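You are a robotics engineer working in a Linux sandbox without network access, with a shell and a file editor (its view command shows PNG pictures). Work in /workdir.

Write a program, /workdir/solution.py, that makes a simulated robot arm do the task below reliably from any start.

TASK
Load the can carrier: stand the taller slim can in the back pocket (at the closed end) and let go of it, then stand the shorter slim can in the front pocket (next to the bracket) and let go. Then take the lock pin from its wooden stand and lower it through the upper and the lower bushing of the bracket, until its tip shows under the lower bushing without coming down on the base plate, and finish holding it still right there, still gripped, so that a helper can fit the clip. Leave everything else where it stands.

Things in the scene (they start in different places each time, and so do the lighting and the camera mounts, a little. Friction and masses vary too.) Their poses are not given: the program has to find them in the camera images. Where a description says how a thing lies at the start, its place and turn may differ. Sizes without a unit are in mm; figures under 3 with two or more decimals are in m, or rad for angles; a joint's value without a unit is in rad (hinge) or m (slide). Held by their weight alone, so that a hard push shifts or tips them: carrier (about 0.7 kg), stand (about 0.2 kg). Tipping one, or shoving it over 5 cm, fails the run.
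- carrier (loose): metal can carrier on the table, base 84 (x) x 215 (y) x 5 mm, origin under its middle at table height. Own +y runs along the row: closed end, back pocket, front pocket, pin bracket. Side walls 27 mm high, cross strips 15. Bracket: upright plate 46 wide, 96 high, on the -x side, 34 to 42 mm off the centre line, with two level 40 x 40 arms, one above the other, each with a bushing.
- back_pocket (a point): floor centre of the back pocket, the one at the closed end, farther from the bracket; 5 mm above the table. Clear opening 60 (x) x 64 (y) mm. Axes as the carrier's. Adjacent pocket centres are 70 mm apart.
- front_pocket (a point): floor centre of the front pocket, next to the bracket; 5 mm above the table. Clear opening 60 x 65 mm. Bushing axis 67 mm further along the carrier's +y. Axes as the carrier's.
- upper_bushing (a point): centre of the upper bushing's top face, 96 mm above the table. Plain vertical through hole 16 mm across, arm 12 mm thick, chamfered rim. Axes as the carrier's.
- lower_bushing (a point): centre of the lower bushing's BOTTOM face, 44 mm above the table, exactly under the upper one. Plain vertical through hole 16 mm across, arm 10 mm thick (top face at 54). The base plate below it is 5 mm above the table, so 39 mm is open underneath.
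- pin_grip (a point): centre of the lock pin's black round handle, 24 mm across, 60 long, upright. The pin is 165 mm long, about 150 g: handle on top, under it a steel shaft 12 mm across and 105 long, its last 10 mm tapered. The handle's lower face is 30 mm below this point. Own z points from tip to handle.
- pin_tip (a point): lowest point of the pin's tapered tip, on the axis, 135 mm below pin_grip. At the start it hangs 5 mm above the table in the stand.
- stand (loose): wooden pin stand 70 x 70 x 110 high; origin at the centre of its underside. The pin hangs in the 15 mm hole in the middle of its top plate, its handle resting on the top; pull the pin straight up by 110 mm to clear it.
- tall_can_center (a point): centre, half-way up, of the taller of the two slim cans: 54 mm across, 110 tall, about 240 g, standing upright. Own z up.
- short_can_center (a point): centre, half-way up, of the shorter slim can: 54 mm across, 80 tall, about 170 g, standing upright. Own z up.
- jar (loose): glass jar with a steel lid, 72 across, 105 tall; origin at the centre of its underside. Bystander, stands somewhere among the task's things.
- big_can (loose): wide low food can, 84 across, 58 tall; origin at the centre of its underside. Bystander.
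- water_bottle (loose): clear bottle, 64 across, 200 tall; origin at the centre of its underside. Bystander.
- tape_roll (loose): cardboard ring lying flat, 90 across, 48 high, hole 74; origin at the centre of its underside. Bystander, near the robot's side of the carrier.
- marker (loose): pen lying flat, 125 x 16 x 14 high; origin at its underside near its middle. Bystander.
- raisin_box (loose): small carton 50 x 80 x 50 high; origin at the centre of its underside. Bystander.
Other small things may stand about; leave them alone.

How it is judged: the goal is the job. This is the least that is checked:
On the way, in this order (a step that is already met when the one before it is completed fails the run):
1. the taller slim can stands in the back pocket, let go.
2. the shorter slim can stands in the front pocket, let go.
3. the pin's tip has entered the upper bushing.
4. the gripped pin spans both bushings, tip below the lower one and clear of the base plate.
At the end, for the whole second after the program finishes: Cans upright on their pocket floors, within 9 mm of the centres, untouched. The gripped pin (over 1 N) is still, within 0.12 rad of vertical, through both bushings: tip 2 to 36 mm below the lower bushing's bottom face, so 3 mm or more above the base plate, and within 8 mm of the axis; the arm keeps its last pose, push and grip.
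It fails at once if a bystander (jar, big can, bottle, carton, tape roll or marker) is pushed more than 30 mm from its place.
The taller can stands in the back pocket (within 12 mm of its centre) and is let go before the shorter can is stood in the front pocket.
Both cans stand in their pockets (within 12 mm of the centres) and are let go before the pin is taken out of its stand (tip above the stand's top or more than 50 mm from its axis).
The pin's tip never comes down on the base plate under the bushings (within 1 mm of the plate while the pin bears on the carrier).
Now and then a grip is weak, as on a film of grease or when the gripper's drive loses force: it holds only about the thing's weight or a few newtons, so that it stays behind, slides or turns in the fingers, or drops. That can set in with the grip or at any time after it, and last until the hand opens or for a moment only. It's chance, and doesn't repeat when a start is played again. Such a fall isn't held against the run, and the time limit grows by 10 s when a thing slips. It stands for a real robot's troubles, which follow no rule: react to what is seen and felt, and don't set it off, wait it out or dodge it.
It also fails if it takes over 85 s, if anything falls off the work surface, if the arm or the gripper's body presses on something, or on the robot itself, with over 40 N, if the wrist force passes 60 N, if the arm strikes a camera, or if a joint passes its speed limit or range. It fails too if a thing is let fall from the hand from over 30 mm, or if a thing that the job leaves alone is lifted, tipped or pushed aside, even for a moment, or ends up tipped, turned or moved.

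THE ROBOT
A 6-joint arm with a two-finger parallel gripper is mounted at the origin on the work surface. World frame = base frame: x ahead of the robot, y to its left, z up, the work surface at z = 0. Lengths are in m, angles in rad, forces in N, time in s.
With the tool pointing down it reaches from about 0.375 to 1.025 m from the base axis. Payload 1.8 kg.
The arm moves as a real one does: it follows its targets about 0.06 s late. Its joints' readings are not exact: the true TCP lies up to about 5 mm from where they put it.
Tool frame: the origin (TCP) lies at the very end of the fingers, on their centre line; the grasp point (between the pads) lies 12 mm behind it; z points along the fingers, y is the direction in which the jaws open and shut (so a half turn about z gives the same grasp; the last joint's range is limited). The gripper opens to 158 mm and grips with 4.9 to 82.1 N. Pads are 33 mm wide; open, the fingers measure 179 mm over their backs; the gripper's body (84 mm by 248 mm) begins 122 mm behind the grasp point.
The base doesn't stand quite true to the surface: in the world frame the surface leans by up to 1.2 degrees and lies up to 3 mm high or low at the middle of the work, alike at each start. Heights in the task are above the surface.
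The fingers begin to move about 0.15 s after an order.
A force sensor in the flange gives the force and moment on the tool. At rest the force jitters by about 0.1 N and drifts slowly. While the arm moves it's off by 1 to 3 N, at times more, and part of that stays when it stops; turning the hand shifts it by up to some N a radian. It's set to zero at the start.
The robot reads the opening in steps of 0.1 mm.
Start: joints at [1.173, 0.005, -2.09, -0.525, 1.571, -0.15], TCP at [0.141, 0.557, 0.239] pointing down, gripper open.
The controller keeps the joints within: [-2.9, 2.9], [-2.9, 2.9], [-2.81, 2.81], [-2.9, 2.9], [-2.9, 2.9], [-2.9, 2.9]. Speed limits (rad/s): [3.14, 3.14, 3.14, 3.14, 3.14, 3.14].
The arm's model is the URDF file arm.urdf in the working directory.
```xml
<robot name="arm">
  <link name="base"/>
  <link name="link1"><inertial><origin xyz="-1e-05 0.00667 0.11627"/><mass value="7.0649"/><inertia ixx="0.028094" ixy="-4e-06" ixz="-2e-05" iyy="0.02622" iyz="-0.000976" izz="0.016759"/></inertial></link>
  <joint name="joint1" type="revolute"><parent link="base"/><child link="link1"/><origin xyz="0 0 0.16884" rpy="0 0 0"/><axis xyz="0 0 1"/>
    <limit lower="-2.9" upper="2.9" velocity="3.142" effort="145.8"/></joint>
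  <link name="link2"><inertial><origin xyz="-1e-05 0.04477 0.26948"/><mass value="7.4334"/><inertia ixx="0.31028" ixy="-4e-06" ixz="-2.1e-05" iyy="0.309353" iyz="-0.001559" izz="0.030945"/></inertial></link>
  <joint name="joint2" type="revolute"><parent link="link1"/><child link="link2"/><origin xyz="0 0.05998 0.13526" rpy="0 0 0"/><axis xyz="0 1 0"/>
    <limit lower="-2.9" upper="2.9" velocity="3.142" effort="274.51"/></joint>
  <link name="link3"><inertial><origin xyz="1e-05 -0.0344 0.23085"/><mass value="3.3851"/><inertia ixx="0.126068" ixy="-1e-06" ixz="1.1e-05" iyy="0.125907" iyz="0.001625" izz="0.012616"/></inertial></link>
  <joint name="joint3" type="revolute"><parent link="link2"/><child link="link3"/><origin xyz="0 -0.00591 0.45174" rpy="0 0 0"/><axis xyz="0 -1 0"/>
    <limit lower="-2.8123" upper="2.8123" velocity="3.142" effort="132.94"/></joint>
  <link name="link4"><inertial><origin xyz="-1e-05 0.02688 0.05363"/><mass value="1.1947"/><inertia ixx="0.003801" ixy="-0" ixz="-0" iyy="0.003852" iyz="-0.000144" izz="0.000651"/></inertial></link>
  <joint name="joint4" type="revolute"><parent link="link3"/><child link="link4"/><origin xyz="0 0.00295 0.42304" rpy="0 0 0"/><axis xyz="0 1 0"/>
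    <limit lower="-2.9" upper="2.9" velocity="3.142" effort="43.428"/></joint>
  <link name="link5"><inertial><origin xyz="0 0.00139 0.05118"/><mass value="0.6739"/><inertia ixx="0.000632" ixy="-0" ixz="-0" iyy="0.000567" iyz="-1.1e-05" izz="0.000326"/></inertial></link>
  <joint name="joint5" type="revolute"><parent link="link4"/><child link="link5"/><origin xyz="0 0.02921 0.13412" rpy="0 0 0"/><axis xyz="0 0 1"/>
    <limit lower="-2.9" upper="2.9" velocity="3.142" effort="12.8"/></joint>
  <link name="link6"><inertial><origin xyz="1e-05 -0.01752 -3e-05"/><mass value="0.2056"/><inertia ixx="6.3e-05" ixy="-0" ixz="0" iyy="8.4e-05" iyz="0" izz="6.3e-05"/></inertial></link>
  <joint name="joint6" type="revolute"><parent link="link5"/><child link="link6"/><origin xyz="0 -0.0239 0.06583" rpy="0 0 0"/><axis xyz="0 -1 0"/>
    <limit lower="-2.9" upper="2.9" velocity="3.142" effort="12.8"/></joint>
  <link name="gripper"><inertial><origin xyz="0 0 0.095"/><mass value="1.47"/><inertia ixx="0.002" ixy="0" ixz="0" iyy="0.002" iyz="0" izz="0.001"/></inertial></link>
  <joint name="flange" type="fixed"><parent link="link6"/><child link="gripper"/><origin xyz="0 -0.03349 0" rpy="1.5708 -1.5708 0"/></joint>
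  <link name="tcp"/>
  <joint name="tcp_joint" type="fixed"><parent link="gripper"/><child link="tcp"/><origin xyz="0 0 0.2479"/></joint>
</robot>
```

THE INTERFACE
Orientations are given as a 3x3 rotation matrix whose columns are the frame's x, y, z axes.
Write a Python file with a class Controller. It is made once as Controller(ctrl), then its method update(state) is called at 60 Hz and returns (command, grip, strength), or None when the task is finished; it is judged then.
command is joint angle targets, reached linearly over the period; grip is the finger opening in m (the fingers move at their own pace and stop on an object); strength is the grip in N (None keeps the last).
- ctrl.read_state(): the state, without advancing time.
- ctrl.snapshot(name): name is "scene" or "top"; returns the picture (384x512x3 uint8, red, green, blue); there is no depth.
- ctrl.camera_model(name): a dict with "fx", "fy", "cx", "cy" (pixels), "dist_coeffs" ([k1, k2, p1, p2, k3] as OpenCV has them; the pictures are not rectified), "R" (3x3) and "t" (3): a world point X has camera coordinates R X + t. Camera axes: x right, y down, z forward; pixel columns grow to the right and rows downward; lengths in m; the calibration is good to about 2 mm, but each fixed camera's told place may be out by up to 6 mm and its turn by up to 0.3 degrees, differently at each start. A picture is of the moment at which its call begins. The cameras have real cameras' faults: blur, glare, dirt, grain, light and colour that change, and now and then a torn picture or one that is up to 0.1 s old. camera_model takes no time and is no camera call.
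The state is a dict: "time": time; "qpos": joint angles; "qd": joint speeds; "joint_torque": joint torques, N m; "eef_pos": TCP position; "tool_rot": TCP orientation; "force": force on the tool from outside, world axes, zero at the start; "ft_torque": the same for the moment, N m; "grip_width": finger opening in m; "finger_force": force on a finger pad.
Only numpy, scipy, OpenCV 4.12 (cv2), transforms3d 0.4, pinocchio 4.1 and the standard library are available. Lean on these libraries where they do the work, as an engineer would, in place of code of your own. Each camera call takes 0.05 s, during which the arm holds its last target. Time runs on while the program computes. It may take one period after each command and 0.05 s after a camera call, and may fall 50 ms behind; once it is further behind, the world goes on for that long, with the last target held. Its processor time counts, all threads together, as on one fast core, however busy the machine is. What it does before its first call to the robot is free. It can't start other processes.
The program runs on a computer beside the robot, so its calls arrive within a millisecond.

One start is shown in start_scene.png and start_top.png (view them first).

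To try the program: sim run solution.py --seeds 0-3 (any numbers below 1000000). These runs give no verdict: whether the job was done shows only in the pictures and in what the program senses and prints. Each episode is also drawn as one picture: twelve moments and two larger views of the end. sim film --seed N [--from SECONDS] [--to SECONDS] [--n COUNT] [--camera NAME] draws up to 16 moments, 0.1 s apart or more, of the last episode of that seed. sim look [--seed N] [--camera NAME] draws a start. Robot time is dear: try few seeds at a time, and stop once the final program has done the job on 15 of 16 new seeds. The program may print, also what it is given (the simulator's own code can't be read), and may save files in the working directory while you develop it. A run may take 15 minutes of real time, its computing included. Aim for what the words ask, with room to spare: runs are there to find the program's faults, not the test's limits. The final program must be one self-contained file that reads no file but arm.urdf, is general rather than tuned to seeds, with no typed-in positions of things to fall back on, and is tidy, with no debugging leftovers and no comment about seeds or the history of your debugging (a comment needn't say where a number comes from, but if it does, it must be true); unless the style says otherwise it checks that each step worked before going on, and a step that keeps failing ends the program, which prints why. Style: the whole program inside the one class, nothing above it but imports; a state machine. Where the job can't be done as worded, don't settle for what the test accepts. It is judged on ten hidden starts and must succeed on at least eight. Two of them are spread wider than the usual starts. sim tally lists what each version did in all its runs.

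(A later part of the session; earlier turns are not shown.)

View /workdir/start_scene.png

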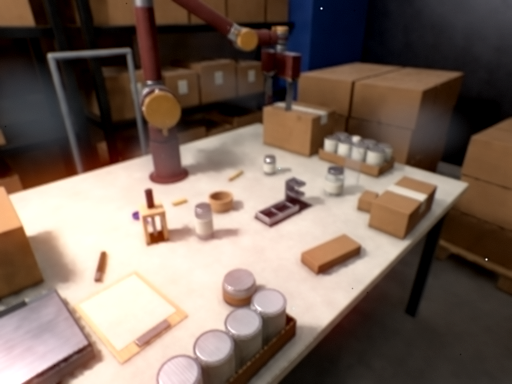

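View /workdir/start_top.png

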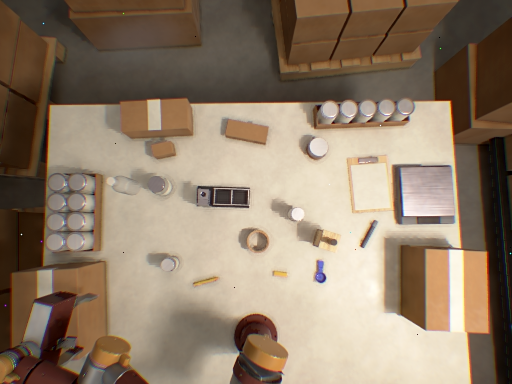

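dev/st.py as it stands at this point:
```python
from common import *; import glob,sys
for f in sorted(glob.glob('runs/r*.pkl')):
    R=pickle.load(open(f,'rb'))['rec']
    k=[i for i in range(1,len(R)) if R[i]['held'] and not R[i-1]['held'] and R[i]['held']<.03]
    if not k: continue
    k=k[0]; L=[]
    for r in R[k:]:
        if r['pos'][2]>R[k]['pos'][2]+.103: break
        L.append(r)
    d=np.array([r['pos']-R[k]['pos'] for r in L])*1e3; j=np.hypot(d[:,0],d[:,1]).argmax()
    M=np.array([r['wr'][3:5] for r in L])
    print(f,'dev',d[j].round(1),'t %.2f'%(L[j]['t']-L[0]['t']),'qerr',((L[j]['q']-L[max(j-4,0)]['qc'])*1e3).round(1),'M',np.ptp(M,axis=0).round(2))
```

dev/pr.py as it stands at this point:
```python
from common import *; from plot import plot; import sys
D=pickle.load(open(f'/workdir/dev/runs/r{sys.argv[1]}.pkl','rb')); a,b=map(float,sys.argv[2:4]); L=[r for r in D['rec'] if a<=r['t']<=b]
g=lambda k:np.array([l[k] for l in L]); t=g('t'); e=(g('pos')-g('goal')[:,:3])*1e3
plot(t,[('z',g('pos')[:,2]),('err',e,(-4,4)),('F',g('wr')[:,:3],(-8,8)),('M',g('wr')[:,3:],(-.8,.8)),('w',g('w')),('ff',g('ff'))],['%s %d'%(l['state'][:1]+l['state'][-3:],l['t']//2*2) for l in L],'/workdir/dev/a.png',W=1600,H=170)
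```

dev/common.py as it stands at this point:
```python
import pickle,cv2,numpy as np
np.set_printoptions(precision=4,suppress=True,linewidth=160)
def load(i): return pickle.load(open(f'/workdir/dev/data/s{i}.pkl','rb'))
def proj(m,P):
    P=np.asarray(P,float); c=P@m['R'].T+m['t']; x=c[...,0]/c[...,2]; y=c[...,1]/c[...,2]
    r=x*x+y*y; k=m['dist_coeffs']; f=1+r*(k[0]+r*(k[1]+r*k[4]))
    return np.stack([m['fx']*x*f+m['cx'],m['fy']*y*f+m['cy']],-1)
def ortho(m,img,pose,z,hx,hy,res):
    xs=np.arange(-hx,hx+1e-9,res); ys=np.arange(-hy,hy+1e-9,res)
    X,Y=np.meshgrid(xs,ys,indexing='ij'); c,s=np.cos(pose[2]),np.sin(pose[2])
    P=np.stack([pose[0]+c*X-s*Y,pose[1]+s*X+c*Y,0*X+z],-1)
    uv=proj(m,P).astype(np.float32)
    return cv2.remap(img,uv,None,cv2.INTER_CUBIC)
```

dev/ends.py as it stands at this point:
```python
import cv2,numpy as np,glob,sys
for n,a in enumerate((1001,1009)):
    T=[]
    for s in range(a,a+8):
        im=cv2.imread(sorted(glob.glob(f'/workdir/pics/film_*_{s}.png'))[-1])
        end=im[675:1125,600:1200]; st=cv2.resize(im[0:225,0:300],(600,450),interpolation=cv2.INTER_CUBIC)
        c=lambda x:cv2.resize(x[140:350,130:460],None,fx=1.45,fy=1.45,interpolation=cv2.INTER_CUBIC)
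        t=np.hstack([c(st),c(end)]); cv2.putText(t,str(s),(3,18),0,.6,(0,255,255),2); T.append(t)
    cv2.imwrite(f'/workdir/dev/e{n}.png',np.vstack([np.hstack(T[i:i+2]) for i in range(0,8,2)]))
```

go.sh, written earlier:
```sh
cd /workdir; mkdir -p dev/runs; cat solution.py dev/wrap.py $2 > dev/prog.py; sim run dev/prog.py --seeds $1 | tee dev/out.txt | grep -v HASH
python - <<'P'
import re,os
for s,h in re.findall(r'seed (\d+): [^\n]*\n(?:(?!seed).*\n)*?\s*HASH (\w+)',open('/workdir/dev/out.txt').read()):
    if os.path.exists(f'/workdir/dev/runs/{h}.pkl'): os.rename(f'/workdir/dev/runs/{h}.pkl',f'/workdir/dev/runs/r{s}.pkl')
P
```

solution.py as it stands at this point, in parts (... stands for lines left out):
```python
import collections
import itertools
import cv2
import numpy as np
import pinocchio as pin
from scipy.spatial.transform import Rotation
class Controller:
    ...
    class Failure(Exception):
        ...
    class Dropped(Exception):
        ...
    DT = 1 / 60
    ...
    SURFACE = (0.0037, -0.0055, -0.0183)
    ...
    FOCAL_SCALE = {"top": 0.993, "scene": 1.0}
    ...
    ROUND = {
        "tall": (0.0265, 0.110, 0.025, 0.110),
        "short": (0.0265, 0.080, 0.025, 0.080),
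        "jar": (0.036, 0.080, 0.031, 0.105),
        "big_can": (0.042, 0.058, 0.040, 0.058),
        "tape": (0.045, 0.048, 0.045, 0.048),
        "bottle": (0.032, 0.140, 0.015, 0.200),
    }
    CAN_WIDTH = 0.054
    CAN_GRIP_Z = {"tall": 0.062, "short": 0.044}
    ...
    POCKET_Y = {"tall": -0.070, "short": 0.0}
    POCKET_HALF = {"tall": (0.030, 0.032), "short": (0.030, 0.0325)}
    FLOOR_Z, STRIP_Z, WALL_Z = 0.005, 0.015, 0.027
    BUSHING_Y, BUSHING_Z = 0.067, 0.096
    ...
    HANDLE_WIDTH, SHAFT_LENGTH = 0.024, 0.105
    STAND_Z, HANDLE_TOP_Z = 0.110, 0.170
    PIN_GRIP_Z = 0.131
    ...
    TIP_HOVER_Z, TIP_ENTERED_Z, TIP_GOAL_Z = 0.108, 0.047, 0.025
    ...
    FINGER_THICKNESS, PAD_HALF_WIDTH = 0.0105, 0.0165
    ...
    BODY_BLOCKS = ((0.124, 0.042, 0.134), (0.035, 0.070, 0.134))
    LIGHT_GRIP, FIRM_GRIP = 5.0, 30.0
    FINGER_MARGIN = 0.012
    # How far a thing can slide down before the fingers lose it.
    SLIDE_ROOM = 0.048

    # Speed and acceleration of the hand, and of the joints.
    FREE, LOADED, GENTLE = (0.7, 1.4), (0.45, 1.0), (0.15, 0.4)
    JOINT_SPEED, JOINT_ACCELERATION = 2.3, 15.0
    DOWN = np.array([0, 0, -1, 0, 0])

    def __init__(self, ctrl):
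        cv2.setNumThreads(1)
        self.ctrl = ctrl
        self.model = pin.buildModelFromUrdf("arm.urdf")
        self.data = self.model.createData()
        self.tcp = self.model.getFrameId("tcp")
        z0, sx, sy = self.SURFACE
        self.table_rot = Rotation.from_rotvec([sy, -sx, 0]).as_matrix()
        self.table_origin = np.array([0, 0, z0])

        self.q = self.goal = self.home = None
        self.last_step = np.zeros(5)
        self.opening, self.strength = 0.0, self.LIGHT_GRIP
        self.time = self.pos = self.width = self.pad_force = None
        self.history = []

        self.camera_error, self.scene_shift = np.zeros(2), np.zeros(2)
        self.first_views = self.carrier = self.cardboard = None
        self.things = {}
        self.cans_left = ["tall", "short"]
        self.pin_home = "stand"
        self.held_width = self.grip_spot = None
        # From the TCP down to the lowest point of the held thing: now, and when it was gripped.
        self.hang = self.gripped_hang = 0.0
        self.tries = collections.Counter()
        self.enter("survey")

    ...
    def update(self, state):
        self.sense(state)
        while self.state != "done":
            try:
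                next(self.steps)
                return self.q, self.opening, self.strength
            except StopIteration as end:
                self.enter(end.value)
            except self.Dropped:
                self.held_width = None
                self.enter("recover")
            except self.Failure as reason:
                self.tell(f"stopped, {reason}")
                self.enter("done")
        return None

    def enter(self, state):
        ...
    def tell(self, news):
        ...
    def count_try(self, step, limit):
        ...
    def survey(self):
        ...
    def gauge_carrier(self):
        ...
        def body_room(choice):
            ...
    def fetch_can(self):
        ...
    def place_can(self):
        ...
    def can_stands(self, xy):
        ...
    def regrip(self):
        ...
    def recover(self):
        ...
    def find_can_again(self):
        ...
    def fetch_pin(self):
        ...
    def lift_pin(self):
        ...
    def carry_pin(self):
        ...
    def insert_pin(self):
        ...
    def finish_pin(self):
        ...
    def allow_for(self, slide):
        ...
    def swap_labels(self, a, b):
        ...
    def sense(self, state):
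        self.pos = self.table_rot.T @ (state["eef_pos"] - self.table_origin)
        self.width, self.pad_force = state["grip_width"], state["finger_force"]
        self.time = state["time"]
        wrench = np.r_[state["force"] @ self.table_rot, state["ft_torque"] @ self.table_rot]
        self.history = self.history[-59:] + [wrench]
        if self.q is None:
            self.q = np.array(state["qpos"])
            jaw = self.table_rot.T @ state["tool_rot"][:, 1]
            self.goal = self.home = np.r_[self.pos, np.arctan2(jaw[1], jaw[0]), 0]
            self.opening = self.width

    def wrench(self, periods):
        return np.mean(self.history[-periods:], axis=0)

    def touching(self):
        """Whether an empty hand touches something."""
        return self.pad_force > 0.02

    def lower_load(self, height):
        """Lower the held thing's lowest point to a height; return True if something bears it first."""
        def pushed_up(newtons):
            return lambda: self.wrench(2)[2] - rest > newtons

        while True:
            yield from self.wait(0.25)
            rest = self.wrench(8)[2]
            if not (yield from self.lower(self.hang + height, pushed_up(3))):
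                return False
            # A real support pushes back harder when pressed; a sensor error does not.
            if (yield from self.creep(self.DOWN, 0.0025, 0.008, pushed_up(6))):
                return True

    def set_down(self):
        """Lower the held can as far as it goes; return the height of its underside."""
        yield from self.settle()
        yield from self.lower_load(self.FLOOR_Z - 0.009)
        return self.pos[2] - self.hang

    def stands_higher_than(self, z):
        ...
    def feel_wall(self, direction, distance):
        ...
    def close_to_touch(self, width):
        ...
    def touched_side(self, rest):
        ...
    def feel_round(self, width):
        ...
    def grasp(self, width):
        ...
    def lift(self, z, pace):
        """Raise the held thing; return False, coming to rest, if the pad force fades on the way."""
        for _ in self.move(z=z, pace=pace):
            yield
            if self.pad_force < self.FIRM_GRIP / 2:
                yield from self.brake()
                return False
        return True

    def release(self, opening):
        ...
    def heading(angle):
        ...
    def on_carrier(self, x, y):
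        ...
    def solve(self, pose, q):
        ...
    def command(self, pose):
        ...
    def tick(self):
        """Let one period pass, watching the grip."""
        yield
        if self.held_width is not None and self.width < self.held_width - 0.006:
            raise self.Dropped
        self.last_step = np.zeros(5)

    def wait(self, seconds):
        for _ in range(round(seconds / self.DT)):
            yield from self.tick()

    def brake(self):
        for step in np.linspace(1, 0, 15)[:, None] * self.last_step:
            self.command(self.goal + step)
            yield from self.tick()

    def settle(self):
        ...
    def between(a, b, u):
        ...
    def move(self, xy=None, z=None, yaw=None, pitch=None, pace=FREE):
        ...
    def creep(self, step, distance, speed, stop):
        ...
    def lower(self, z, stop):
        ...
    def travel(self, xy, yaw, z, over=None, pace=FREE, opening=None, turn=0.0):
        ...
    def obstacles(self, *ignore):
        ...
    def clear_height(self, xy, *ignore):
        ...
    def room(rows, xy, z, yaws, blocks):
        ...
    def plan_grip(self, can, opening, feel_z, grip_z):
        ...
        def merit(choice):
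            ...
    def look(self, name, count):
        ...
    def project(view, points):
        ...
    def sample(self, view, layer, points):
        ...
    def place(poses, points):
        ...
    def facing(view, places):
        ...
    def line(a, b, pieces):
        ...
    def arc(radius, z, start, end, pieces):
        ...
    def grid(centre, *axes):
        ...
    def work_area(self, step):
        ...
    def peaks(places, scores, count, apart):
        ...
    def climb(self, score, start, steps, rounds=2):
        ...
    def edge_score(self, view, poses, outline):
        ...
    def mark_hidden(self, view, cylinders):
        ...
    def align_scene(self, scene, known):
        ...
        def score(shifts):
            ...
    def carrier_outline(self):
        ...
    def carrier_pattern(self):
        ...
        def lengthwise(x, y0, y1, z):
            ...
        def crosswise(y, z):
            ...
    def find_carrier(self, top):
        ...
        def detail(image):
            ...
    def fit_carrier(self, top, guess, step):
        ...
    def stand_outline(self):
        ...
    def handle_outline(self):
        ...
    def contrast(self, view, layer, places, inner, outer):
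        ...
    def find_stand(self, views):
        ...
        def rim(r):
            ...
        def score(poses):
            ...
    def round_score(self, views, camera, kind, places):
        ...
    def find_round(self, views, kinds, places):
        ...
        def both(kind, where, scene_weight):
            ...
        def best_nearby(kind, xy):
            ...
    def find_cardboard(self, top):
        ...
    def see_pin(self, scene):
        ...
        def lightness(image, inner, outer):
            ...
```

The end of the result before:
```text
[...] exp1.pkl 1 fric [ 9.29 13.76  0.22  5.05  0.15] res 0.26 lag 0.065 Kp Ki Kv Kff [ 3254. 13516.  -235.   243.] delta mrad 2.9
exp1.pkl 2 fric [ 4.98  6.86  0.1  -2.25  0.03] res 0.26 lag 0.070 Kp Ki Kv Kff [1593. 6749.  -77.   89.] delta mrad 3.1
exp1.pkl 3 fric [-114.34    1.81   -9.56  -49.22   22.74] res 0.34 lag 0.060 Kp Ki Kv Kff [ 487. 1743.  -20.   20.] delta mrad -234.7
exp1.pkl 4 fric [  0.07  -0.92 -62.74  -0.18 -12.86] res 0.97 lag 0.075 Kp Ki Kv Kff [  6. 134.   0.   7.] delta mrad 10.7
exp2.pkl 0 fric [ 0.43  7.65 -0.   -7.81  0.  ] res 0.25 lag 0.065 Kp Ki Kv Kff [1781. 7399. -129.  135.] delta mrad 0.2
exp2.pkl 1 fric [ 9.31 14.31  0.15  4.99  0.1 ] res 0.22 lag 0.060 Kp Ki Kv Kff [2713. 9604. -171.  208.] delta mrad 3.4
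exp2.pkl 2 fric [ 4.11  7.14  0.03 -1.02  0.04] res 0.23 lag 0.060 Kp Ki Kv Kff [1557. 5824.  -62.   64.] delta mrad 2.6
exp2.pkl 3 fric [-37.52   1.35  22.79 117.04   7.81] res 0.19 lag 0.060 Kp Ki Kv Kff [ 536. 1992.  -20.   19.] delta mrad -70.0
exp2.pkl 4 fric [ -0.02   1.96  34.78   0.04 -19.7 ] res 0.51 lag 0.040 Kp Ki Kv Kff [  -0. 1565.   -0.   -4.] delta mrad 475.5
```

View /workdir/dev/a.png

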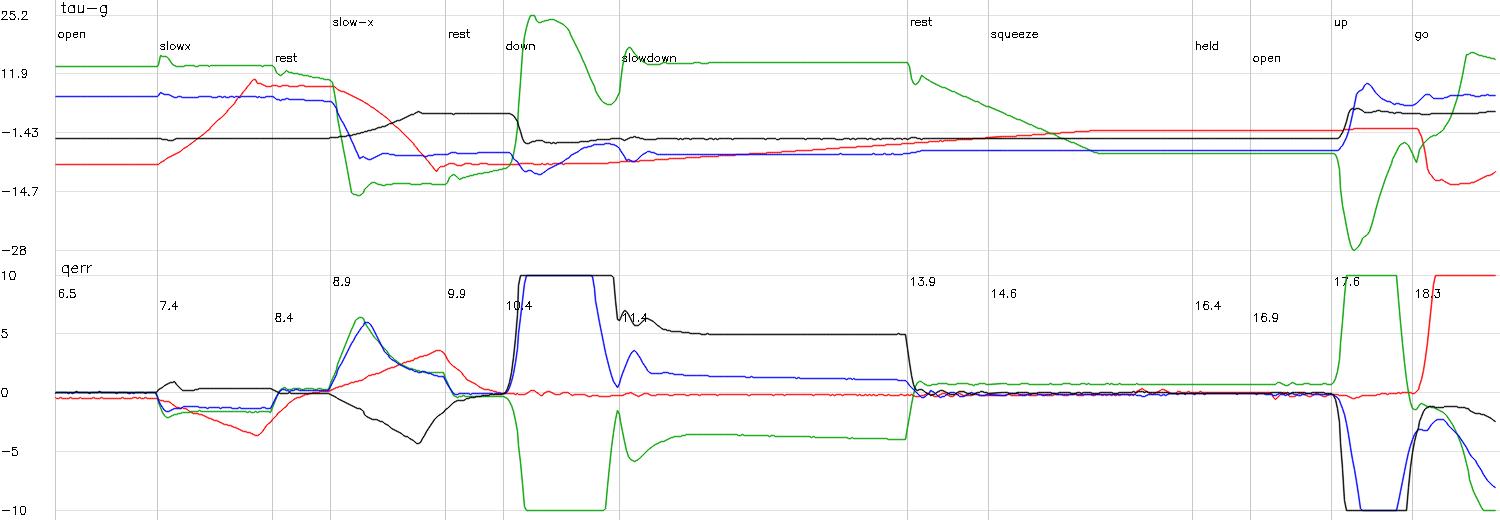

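```bash
cd /workdir; cp solution.py dev/solution_v13.py; python - <<'E'
s=open('solution.py').read()
def rep(a,b):
    global s
    assert s.count(a)==1,(a,s.count(a)); s=s.replace(a,b)
rep("    DOWN = np.array","""    # Joints 2 to 4, fitted to recorded moves: friction in N m, its growth with the gravity load,
    # the servo's stiffness in N m per rad, and its integral time.
    FRICTION, FRICTION_PER_LOAD = np.array([9.3, 4.8, 2.5]), np.array([0.13, 0.04, 0.0])
    STIFFNESS, INTEGRAL_TIME = np.array([3200, 1600, 530]), 0.25
    DOWN = np.array""")
rep("        self.last_step = np.zeros(5)\n        self.opening","        self.last_step, self.boost = np.zeros(5), np.zeros(6)\n        self.opening")
rep("                return self.q, self.opening","                self.boost *= np.exp(-self.DT / self.INTEGRAL_TIME)\n                return self.q + self.boost, self.opening")
rep("self.width = self.pad_force = None","self.width = self.pad_force = self.joint_torque = None")
rep('''        self.time = state["time"]''','''        self.time, self.joint_torque = state["time"], state["joint_torque"]''')
rep("        for _ in self.move(z=z, pace=pace):","        self.break_away(self.goal - 0.02 * self.DOWN)\n        for _ in self.move(z=z, pace=pace):")
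rep("    def brake(self):",'''    def break_away(self, pose):
        """Help the joints over their friction towards a pose; left to stick, they pull the hand aside."""
        way = np.sign(self.solve(pose, self.q) - self.q)[1:4]
        gravity = pin.computeGeneralizedGravity(self.model, self.data, self.q)[1:4]
        needed = gravity + way * (self.FRICTION + self.FRICTION_PER_LOAD * np.abs(gravity))
        self.boost[1:4] = np.clip((needed - self.joint_torque[1:4]) / self.STIFFNESS, -0.01, 0.01)

    def brake(self):''')
open('solution.py','w').write(s)
E
bash dev/go.sh 10,12,16 2>&1 | grep -v -e '->' -e down -e felt; cd dev; python st.py | grep -E "r(10|12|16)\."; sim tally | tail -1; python pr.py 16 44 58
```

View /workdir/dev/a.png

```text
seed 10: ran (63.13 s, 1.2 s of it while the program computed)
  peaks (forces smoothed over 0.04 s; joint_speed as a share of its limit): {'wrist_N': 10.25, 'joint_speed': 0.73}
  printed:
    15.3 touch width 0.055
    18.9 touch width 0.054
    26.4 s, place_can: the hand stopped -5 mm from its expected height
    32.3 touch width 0.0531
    35.5 touch width 0.055
    47.8 touch width 0.0251
    50.6 touch width 0.0284
    57.1 pin seen -0.0047 0.0
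    60.0 pin seen -0.0047 0.025
    61.6 pin seen -0.0037 0.035
    61.8 s, finish_pin: the pin is held through both bushings, ready for the clip
seed 12: ran (59.75 s, 1.23 s of it while the program computed)
  peaks (forces smoothed over 0.04 s; joint_speed as a share of its limit): {'wrist_N': 7.13, 'joint_speed': 0.73}
  printed:
    14.1 touch width 0.053
    18.0 touch width 0.0534
    28.6 touch width 0.0558
    32.2 touch width 0.0538
    44.5 touch width 0.0239
    47.2 touch width 0.0239
    53.8 pin seen -0.001 -0.005
    56.6 pin seen -0.001 -0.0599
    58.3 pin seen -0.0 -0.04
    58.5 s, finish_pin: the pin is held through both bushings, ready for the clip
seed 16: ran (62.26 s, 1.02 s of it while the program computed)
  peaks (forces smoothed over 0.04 s; joint_speed as a share of its limit): {'wrist_N': 6.24, 'joint_speed': 0.73}
  printed:
    15.4 touch width 0.053
    18.7 touch width 0.0671
    30.3 touch width 0.0536
    33.9 touch width 0.0543
    46.7 touch width 0.0238
    49.4 touch width 0.0243
    56.3 pin seen -0.0001 -0.02
    59.1 pin seen 0.0019 -0.0898
    60.8 pin seen -0.0001 0.1538
    61.0 s, finish_pin: the pin is held through both bushings, ready for the clip
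seed 10 drawn, picture: /workdir/pics/film_102_10.png
seed 12 drawn, picture: /workdir/pics/film_102_12.png
seed 16 drawn, picture: /workdir/pics/film_102_16.png
3 run
runs/r10.pkl dev [-2.4  0.4  1.1] t 0.32 qerr [-0.3  1.7 -2.1  1.2 -1.2 -0.1] M [0.32 0.32]
runs/r12.pkl dev [ -0.5  -2.2 102.6] t 1.18 qerr [-3.3 -1.3 -1.1 -1.4 -0.4 -2.8] M [0.2 0.5]
runs/r16.pkl dev [ -1.3  -1.7 102. ] t 1.18 qerr [-3.4 -1.3 -2.1 -2.  -0.6 -2.8] M [0.54 0.64]
The program as it stands hasn't run.
```

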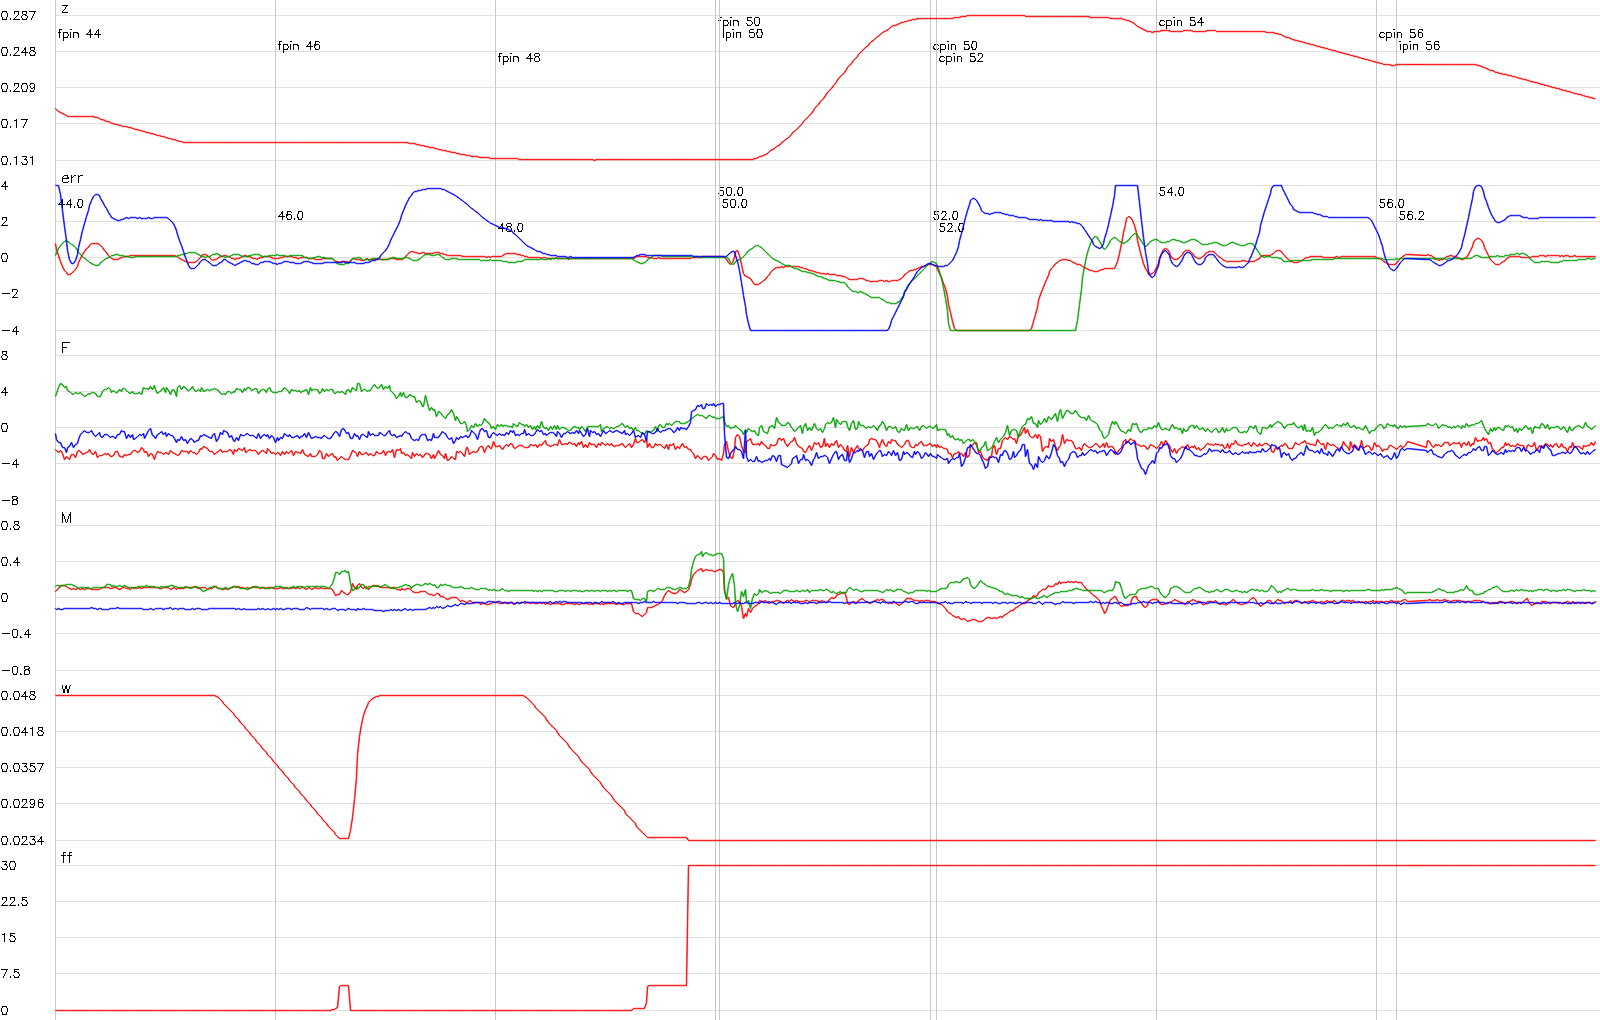

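```bash
cd /workdir/dev; python - <<'E'
from common import *
R=pickle.load(open('runs/r10.pkl','rb'))['rec']
L=[r for r in R if 24.6<r['t']<26.4]; q0=L[0]['q']
for r in L[::4]: print('%.2f'%r['t'],((r['pos']-L[0]['pos'])*1e3).round(1),'gz %.1f'%((r['goal'][2]-L[0]['pos'][2])*1e3),((r['q']-q0)*1e3).round(1)[:5],r['wr'].round(1),'%.1f %.1f'%(r['w']*1e3,r['ff']))
E
sim tally | tail -2
```

```text
24.62 [0. 0. 0.] gz -2.2 [0. 0. 0. 0. 0.] [-0.3 -0.6 -2.4 -0.1 -0.  -0. ] 53.5 30.0
24.68 [-0.   0.1 -2.1] gz -4.4 [ 0.   4.6 -1.1 -5.6 -0. ] [-0.2 -0.6 -2.9 -0.1 -0.  -0. ] 53.5 30.0
24.75 [ 0.   0.1 -4.3] gz -6.5 [  0.    9.2  -2.1 -11.2   0. ] [ 0.2 -0.7 -3.1 -0.1 -0.  -0. ] 53.5 30.0
24.82 [ 0.   0.1 -6.4] gz -8.6 [ -0.1  13.8  -3.1 -16.8   0.2] [-0.1 -0.2 -2.6 -0.  -0.   0. ] 53.5 30.0
24.88 [-0.  -0.3 -8.5] gz -10.8 [ -0.7  18.4  -4.  -22.6   0. ] [-2.  -0.3  0.8  0.1  0.3 -0. ] 53.5 30.0
24.95 [ 1.  -0.5 -9.3] gz -8.9 [ -0.8  21.5  -3.7 -27.6   0.2] [ 0.3 -0.3  1.8 -0.   0.   0. ] 53.4 30.0
25.02 [ 0.5 -0.6 -9.3] gz -9.2 [ -1.   20.9  -4.5 -27.2  -0.2] [-0.8 -0.4 -0.8 -0.1 -0.  -0. ] 53.4 30.0
25.08 [ 0.7 -0.6 -9.3] gz -9.7 [ -0.9  21.2  -4.  -27.3   0.1] [ 0.2 -0.7 -1.3 -0.1 -0.1  0. ] 53.4 30.0
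25.15 [ 0.6 -0.6 -9.3] gz -10.2 [ -0.9  21.2  -4.1 -27.2  -0.1] [-0.4 -0.6 -0.7 -0.1  0.1 -0. ] 53.4 30.0
25.22 [ 0.6 -0.6 -9.3] gz -10.7 [ -1.   21.2  -4.1 -27.2   0.1] [-0.2 -0.2 -0.6 -0.   0.1  0. ] 53.4 30.0
25.28 [ 0.8 -0.7 -9.3] gz -11.1 [ -0.8  21.5  -4.  -27.7  -0.2] [-0.8  0.1  2.  -0.   0.2 -0. ] 53.4 30.0
25.35 [ 0.8 -0.6 -9.7] gz -11.3 [ -0.9  22.4  -4.2 -28.9   0.1] [-0.5 -0.3  1.4 -0.  -0.   0. ] 53.4 30.0
25.42 [  0.7  -0.6 -10.2] gz -11.3 [ -0.9  23.2  -4.4 -29.7   0. ] [ 0.1 -0.6  1.5 -0.1 -0.1  0. ] 53.4 30.0
25.48 [  0.2  -0.4 -10.8] gz -11.3 [ -0.9  23.8  -5.1 -29.8   0.2] [-0.3 -0.6  1.4 -0.1 -0.2  0. ] 53.0 30.0
25.55 [  0.2  -0.4 -10.8] gz -11.3 [ -0.9  23.8  -5.  -29.8   0.1] [ 0.2 -0.4  1.4 -0.1 -0.1  0. ] 53.0 30.0
25.62 [  0.3  -0.4 -10.8] gz -11.3 [ -0.9  23.9  -5.  -29.8   0.1] [ 0.  -0.2  2.  -0.1 -0.   0. ] 53.0 30.0
25.68 [  0.3  -0.4 -10.8] gz -11.3 [ -0.9  23.9  -5.  -29.9   0.1] [-0.2 -0.3  2.  -0.1 -0.   0. ] 53.0 30.0
25.75 [  0.2  -0.4 -10.9] gz -11.6 [ -0.9  24.   -5.  -29.9   0.1] [-0.2 -0.5  2.1 -0.1 -0.1  0. ] 53.0 30.0
25.82 [  0.3  -0.4 -11.1] gz -12.6 [ -0.9  24.4  -5.1 -30.6   0. ] [-0.6 -0.3  2.7 -0.1  0.   0. ] 53.0 30.0
25.88 [  0.3  -0.4 -12. ] gz -14.3 [ -0.8  26.4  -5.6 -33.2  -0. ] [-0.3 -0.5  2.5 -0.1  0.   0. ] 53.0 30.0
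25.95 [  0.7  -0.5 -13. ] gz -13.0 [ -0.9  29.4  -6.1 -38.1  -0.1] [-2.4  0.4  9.   0.2  0.8 -0. ] 53.0 30.0
26.02 [  1.2  -0.7 -13. ] gz -13.0 [ -0.9  30.1  -5.7 -39.3   0.1] [-0.4  0.   7.1 -0.   0.2  0. ] 53.0 30.0
26.08 [  1.2  -0.7 -13. ] gz -13.0 [ -0.8  30.1  -5.6 -39.3  -0.1] [-0.8  0.1  8.5  0.1  0.4  0. ] 53.0 30.0
26.15 [ -0.1  -0.3 -14.4] gz -13.0 [ -0.9  31.1  -6.8 -38.    0.1] [ 1.2 -0.8 -0.3 -0.1 -0.1  0. ] 59.5 0.0
26.22 [ -1.8   0.2 -15.7] gz -13.0 [ -1.   31.6  -8.7 -36.9  -0.1] [-1.   0.2 -2.8 -0.   0.1  0. ] 72.7 0.0
26.28 [ -0.3  -0.1 -14.3] gz -13.0 [ -0.8  30.7  -7.3 -38.2   0.2] [ 0.6 -0.7 -0.2 -0.1 -0.1  0. ] 76.7 0.0
26.35 [ -1.2  -0.1 -15.1] gz -13.0 [ -1.1  31.1  -8.2 -37.6  -0.2] [-0.6 -1.  -1.5 -0.1  0.  -0. ] 77.7 0.0
version 14, dev/prog.py: 3 runs, on seeds 10,12,16; peak wrist force 10 N, highest fall 0 mm, largest shift of a thing to be left alone 1 mm
The program as it stands hasn't run.
```

```bash
cd /workdir; python - <<'E'
s=open('solution.py').read()
def rep(a,b):
    global s
    assert s.count(a)==1,(a,s.count(a)); s=s.replace(a,b)
rep("# Joints 2 to 4, fitted","# Joints 1 to 4, estimated").__class__
rep("estimated to recorded","estimated from recorded")
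rep("np.array([9.3, 4.8, 2.5]), np.array([0.13, 0.04, 0.0])","np.array([8.0, 9.3, 4.8, 2.5]), np.array([0.0, 0.13, 0.04, 0.0])")
rep("np.array([3200, 1600, 530])","np.array([1750, 3200, 1600, 530])")
s=s.replace("[1:4]","[:4]")
rep("def lower_load(self, height):","def lower_load(self, height, support=None):")
rep('''            # A real support pushes back harder when pressed; a sensor error does not.
''','''            if support is not None and abs(self.pos[2] - self.hang - support) < 0.0025:
                return True
            # Where no support is expected, press on: a real one pushes back harder, a sensor error does not.
''')
rep("self.lower_load(self.FLOOR_Z - 0.009)","self.lower_load(self.FLOOR_Z - 0.009, support=self.FLOOR_Z)")
open('solution.py','w').write(s)
E
grep -n "\[:4\]" solution.py; awk 'length>120' solution.py; sim run solution.py --seeds 2001-2008 | grep -v drawn; sim tally | tail -1
```

```text
571:        way = np.sign(self.solve(pose, self.q) - self.q)[:4]
572:        gravity = pin.computeGeneralizedGravity(self.model, self.data, self.q)[:4]
574:        self.boost[:4] = np.clip((needed - self.joint_torque[:4]) / self.STIFFNESS, -0.01, 0.01)
seed 2001: ran (60.32 s, 1.07 s of it while the program computed)
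  peaks (forces smoothed over 0.04 s; joint_speed as a share of its limit): {'wrist_N': 5.49, 'joint_speed': 0.73}
  printed:
    59.0 s, finish_pin: the pin is held through both bushings, ready for the clip
seed 2002: ran (59.54 s, 1.06 s of it while the program computed)
  peaks (forces smoothed over 0.04 s; joint_speed as a share of its limit): {'wrist_N': 7.07, 'joint_speed': 0.73}
  printed:
    58.2 s, finish_pin: the pin is held through both bushings, ready for the clip
seed 2003: ran (62.52 s, 1.25 s of it while the program computed)
  peaks (forces smoothed over 0.04 s; joint_speed as a share of its limit): {'wrist_N': 6.44, 'joint_speed': 0.73}
  printed:
    61.2 s, finish_pin: the pin is held through both bushings, ready for the clip
seed 2004: ran (61.21 s, 0.94 s of it while the program computed)
  peaks (forces smoothed over 0.04 s; joint_speed as a share of its limit): {'wrist_N': 5.69, 'joint_speed': 0.73}
  printed:
    59.9 s, finish_pin: the pin is held through both bushings, ready for the clip
seed 2005: ran (59.48 s, 1.25 s of it while the program computed)
  peaks (forces smoothed over 0.04 s; joint_speed as a share of its limit): {'wrist_N': 5.83, 'joint_speed': 0.73}
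  printed:
    58.2 s, finish_pin: the pin is held through both bushings, ready for the clip
seed 2006: ran (59.83 s, 1.41 s of it while the program computed)
  peaks (forces smoothed over 0.04 s; joint_speed as a share of its limit): {'wrist_N': 5.74, 'joint_speed': 0.73}
  printed:
    58.5 s, finish_pin: the pin is held through both bushings, ready for the clip
seed 2007: ran (59.19 s, 1.43 s of it while the program computed)
  peaks (forces smoothed over 0.04 s; joint_speed as a share of its limit): {'wrist_N': 5.5, 'joint_speed': 0.73}
  printed:
    57.9 s, finish_pin: the pin is held through both bushings, ready for the clip
seed 2008: ran (61.71 s, 1.44 s of it while the program computed)
  peaks (forces smoothed over 0.04 s; joint_speed as a share of its limit): {'wrist_N': 6.53, 'joint_speed': 0.73}
  printed:
    60.4 s, finish_pin: the pin is held through both bushings, ready for the clip
8 run
version 15, solution.py as it stands: 8 runs, on seeds 2001-2008; peak wrist force 7 N, highest fall 0 mm, largest shift of a thing to be left alone 1 mm
```

```bash
cd /workdir; sim run solution.py --seeds 2009-2016 | grep -v drawn; sim tally | tail -1; sed -i 's/(1001,1009)/(2001,2009)/' dev/ends.py; python dev/ends.py; rm -rf __pycache__
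```

View /workdir/dev/e0.png

View /workdir/dev/e1.png

```text
seed 2009: ran (60.09 s, 1.11 s of it while the program computed)
  peaks (forces smoothed over 0.04 s; joint_speed as a share of its limit): {'wrist_N': 6.14, 'joint_speed': 0.73}
  printed:
    58.8 s, finish_pin: the pin is held through both bushings, ready for the clip
seed 2010: ran (62.42 s, 1.1 s of it while the program computed)
  peaks (forces smoothed over 0.04 s; joint_speed as a share of its limit): {'wrist_N': 6.83, 'joint_speed': 0.73}
  printed:
    33.1 s, regrip: the grip has weakened
    59.6 s, finish_pin: the pin has slid 10 mm in the fingers
    61.1 s, finish_pin: the pin is held through both bushings, ready for the clip
seed 2011: ran (64.03 s, 0.99 s of it while the program computed)
  peaks (forces smoothed over 0.04 s; joint_speed as a share of its limit): {'wrist_N': 6.83, 'joint_speed': 0.73}
  printed:
    49.5 s, regrip: the grip has weakened
    62.7 s, finish_pin: the pin is held through both bushings, ready for the clip
seed 2012: ran (58.31 s, 1.12 s of it while the program computed)
  peaks (forces smoothed over 0.04 s; joint_speed as a share of its limit): {'wrist_N': 6.5, 'joint_speed': 0.73}
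  printed:
    57.0 s, finish_pin: the pin is held through both bushings, ready for the clip
seed 2013: ran (59.13 s, 1.25 s of it while the program computed)
  peaks (forces smoothed over 0.04 s; joint_speed as a share of its limit): {'wrist_N': 5.89, 'joint_speed': 0.73}
  printed:
    57.8 s, finish_pin: the pin is held through both bushings, ready for the clip
seed 2014: ran (60.35 s, 1.27 s of it while the program computed)
  peaks (forces smoothed over 0.04 s; joint_speed as a share of its limit): {'wrist_N': 7.03, 'joint_speed': 0.73}
  printed:
    59.0 s, finish_pin: the pin is held through both bushings, ready for the clip
seed 2015: ran (59.74 s, 1.19 s of it while the program computed)
  peaks (forces smoothed over 0.04 s; joint_speed as a share of its limit): {'wrist_N': 6.2, 'joint_speed': 0.73}
  printed:
    58.4 s, finish_pin: the pin is held through both bushings, ready for the clip
seed 2016: ran (61.72 s, 1.18 s of it while the program computed)
  peaks (forces smoothed over 0.04 s; joint_speed as a share of its limit): {'wrist_N': 5.99, 'joint_speed': 0.73}
  printed:
    60.4 s, finish_pin: the pin is held through both bushings, ready for the clip
8 run
version 15, solution.py as it stands: 16 runs, on seeds 2001-2016; peak wrist force 7 N, highest fall 0 mm, largest shift of a thing to be left alone 2 mm
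```

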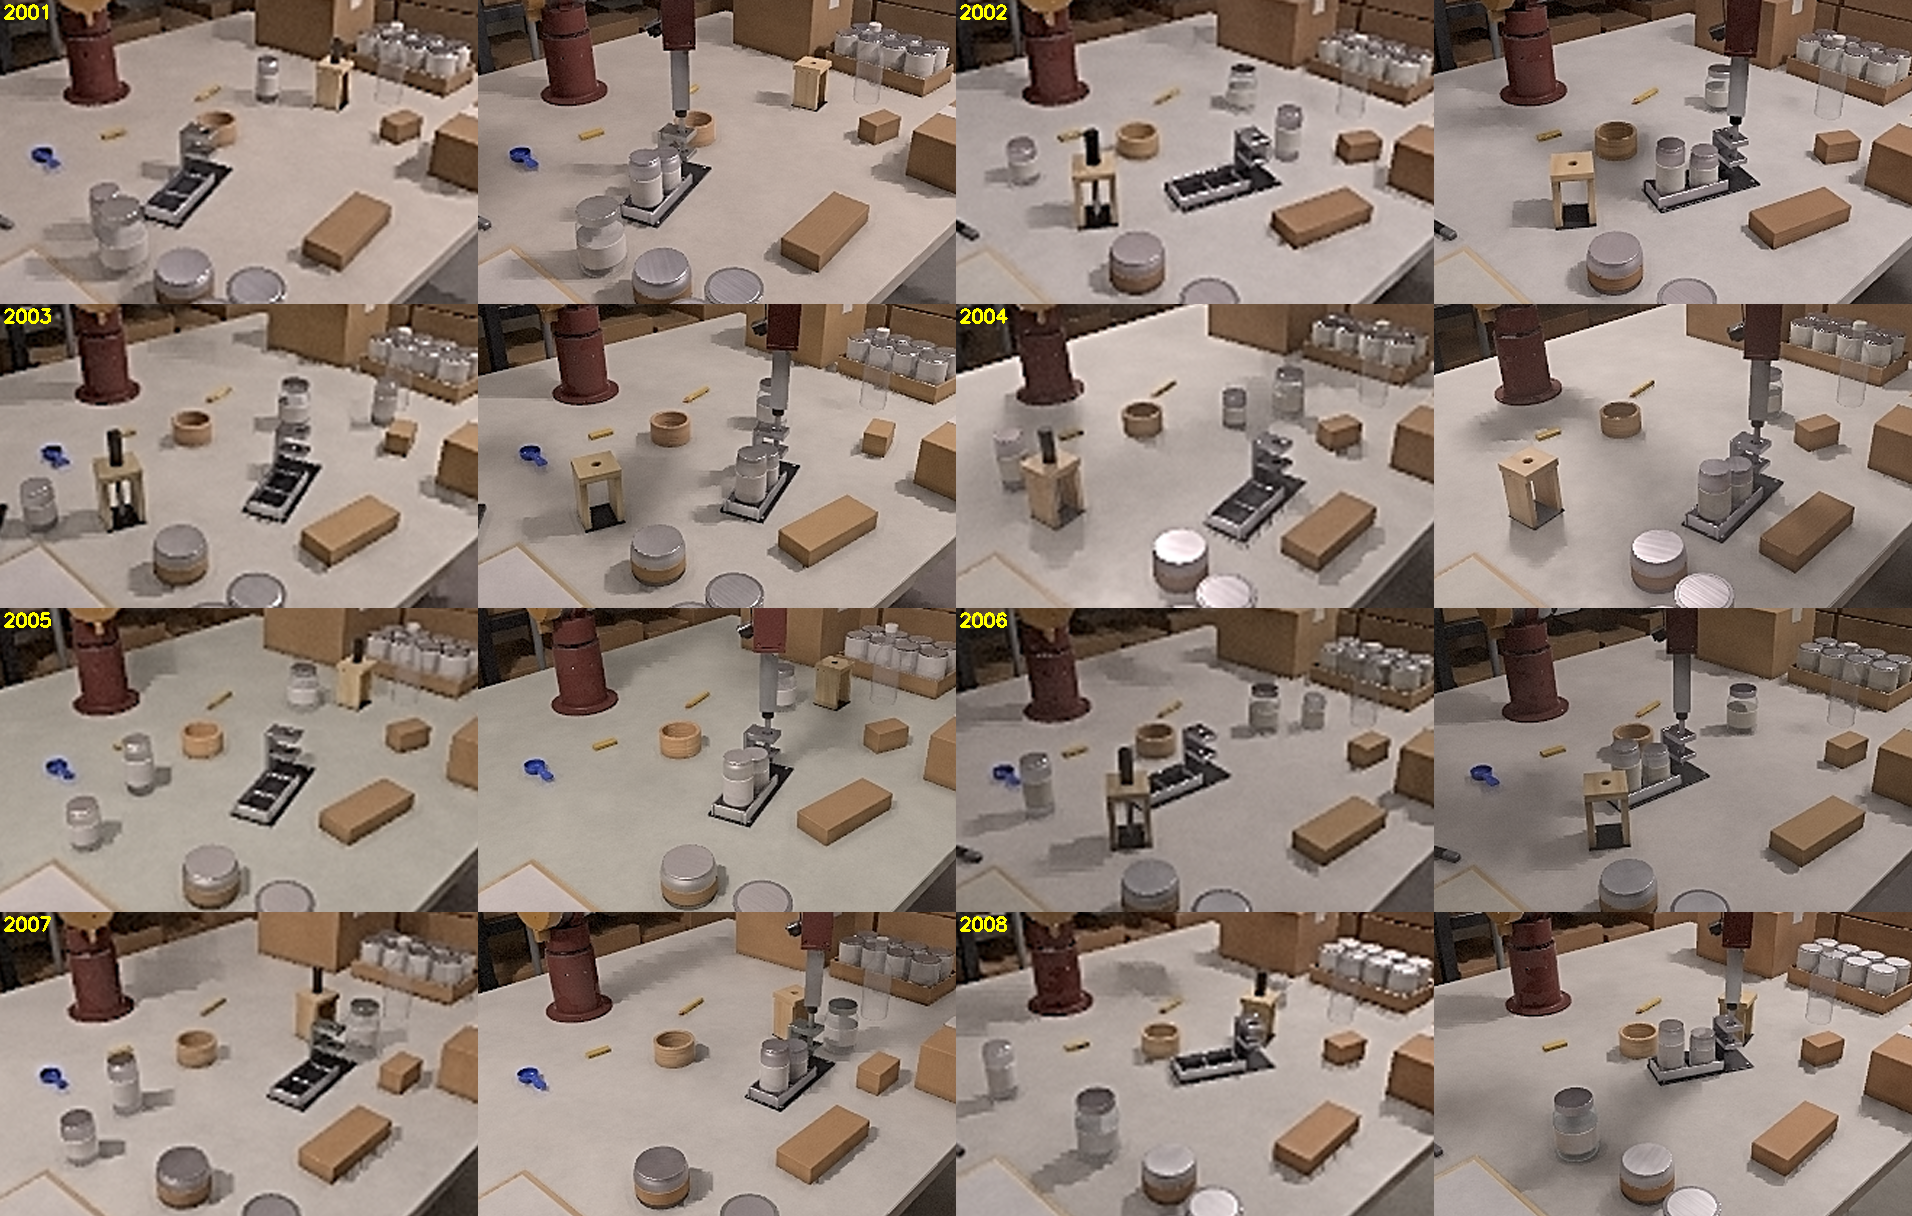

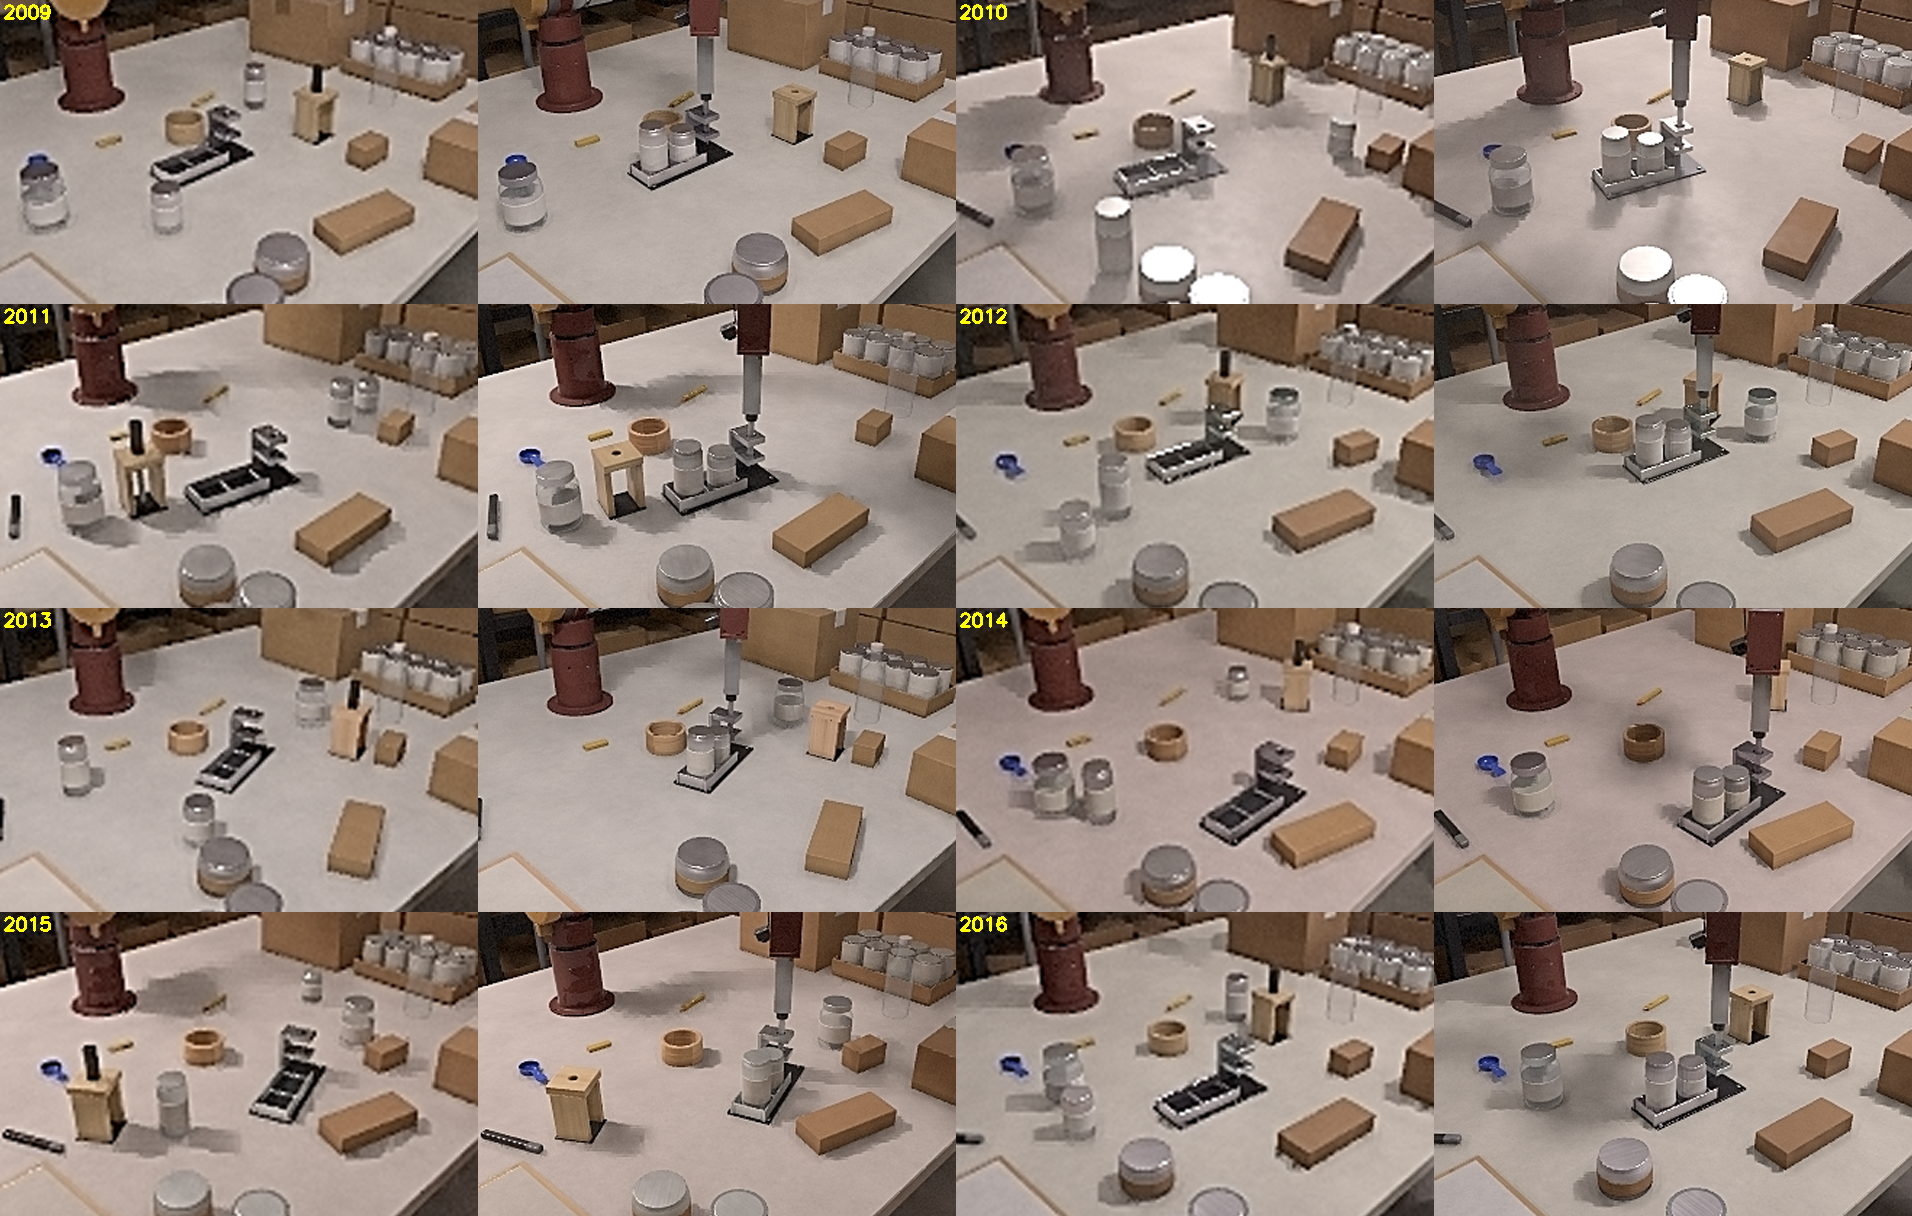

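```bash
cd /workdir; python -c "
import cv2,numpy as np,glob
T=[]
for s,(x,y) in {2010:(246,125),2009:(228,118),2002:(303,138),2006:(246,135)}.items():
    im=cv2.imread(sorted(glob.glob(f'pics/film_*_{s}.png'))[-1]); u,v=int(730+x/1.45),int(815+y/1.45)
    T.append(cv2.resize(im[v-35:v+40,u-22:u+22],None,fx=8,fy=8,interpolation=cv2.INTER_CUBIC))
cv2.imwrite('dev/b.png',np.hstack(T))"; ls
```

View /workdir/dev/b.png

```text
arm.urdf
dev
pics
solution.py
start_scene.png
start_top.png
```

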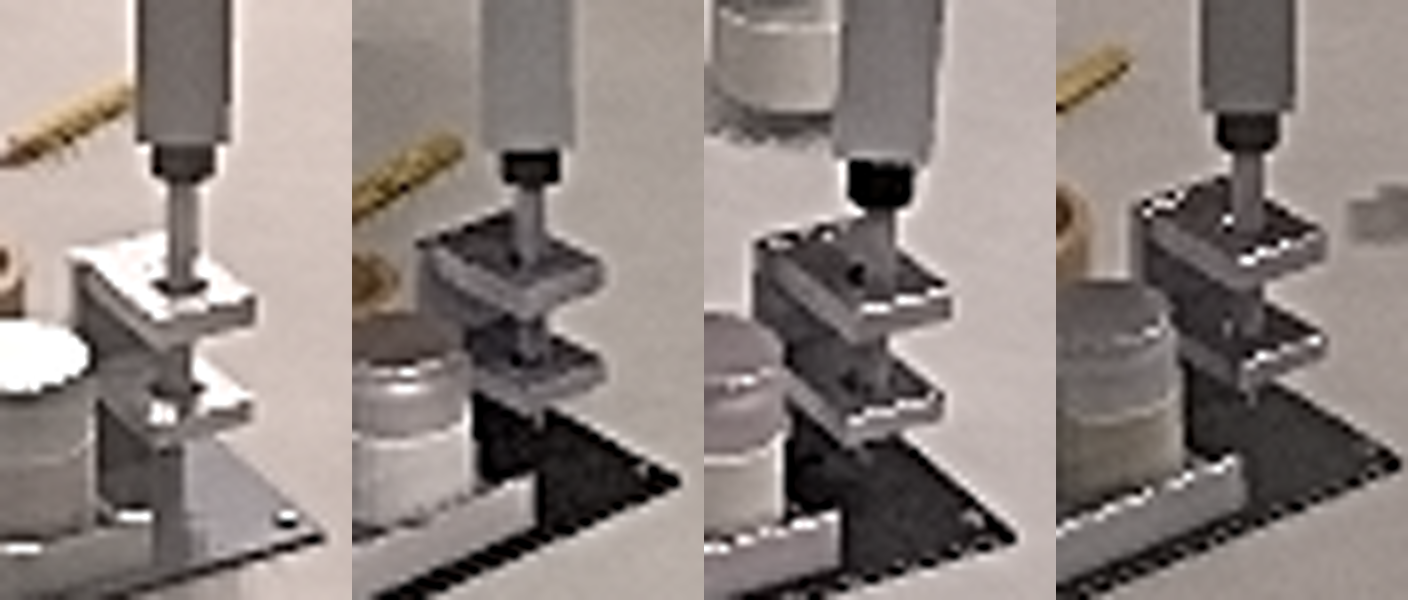

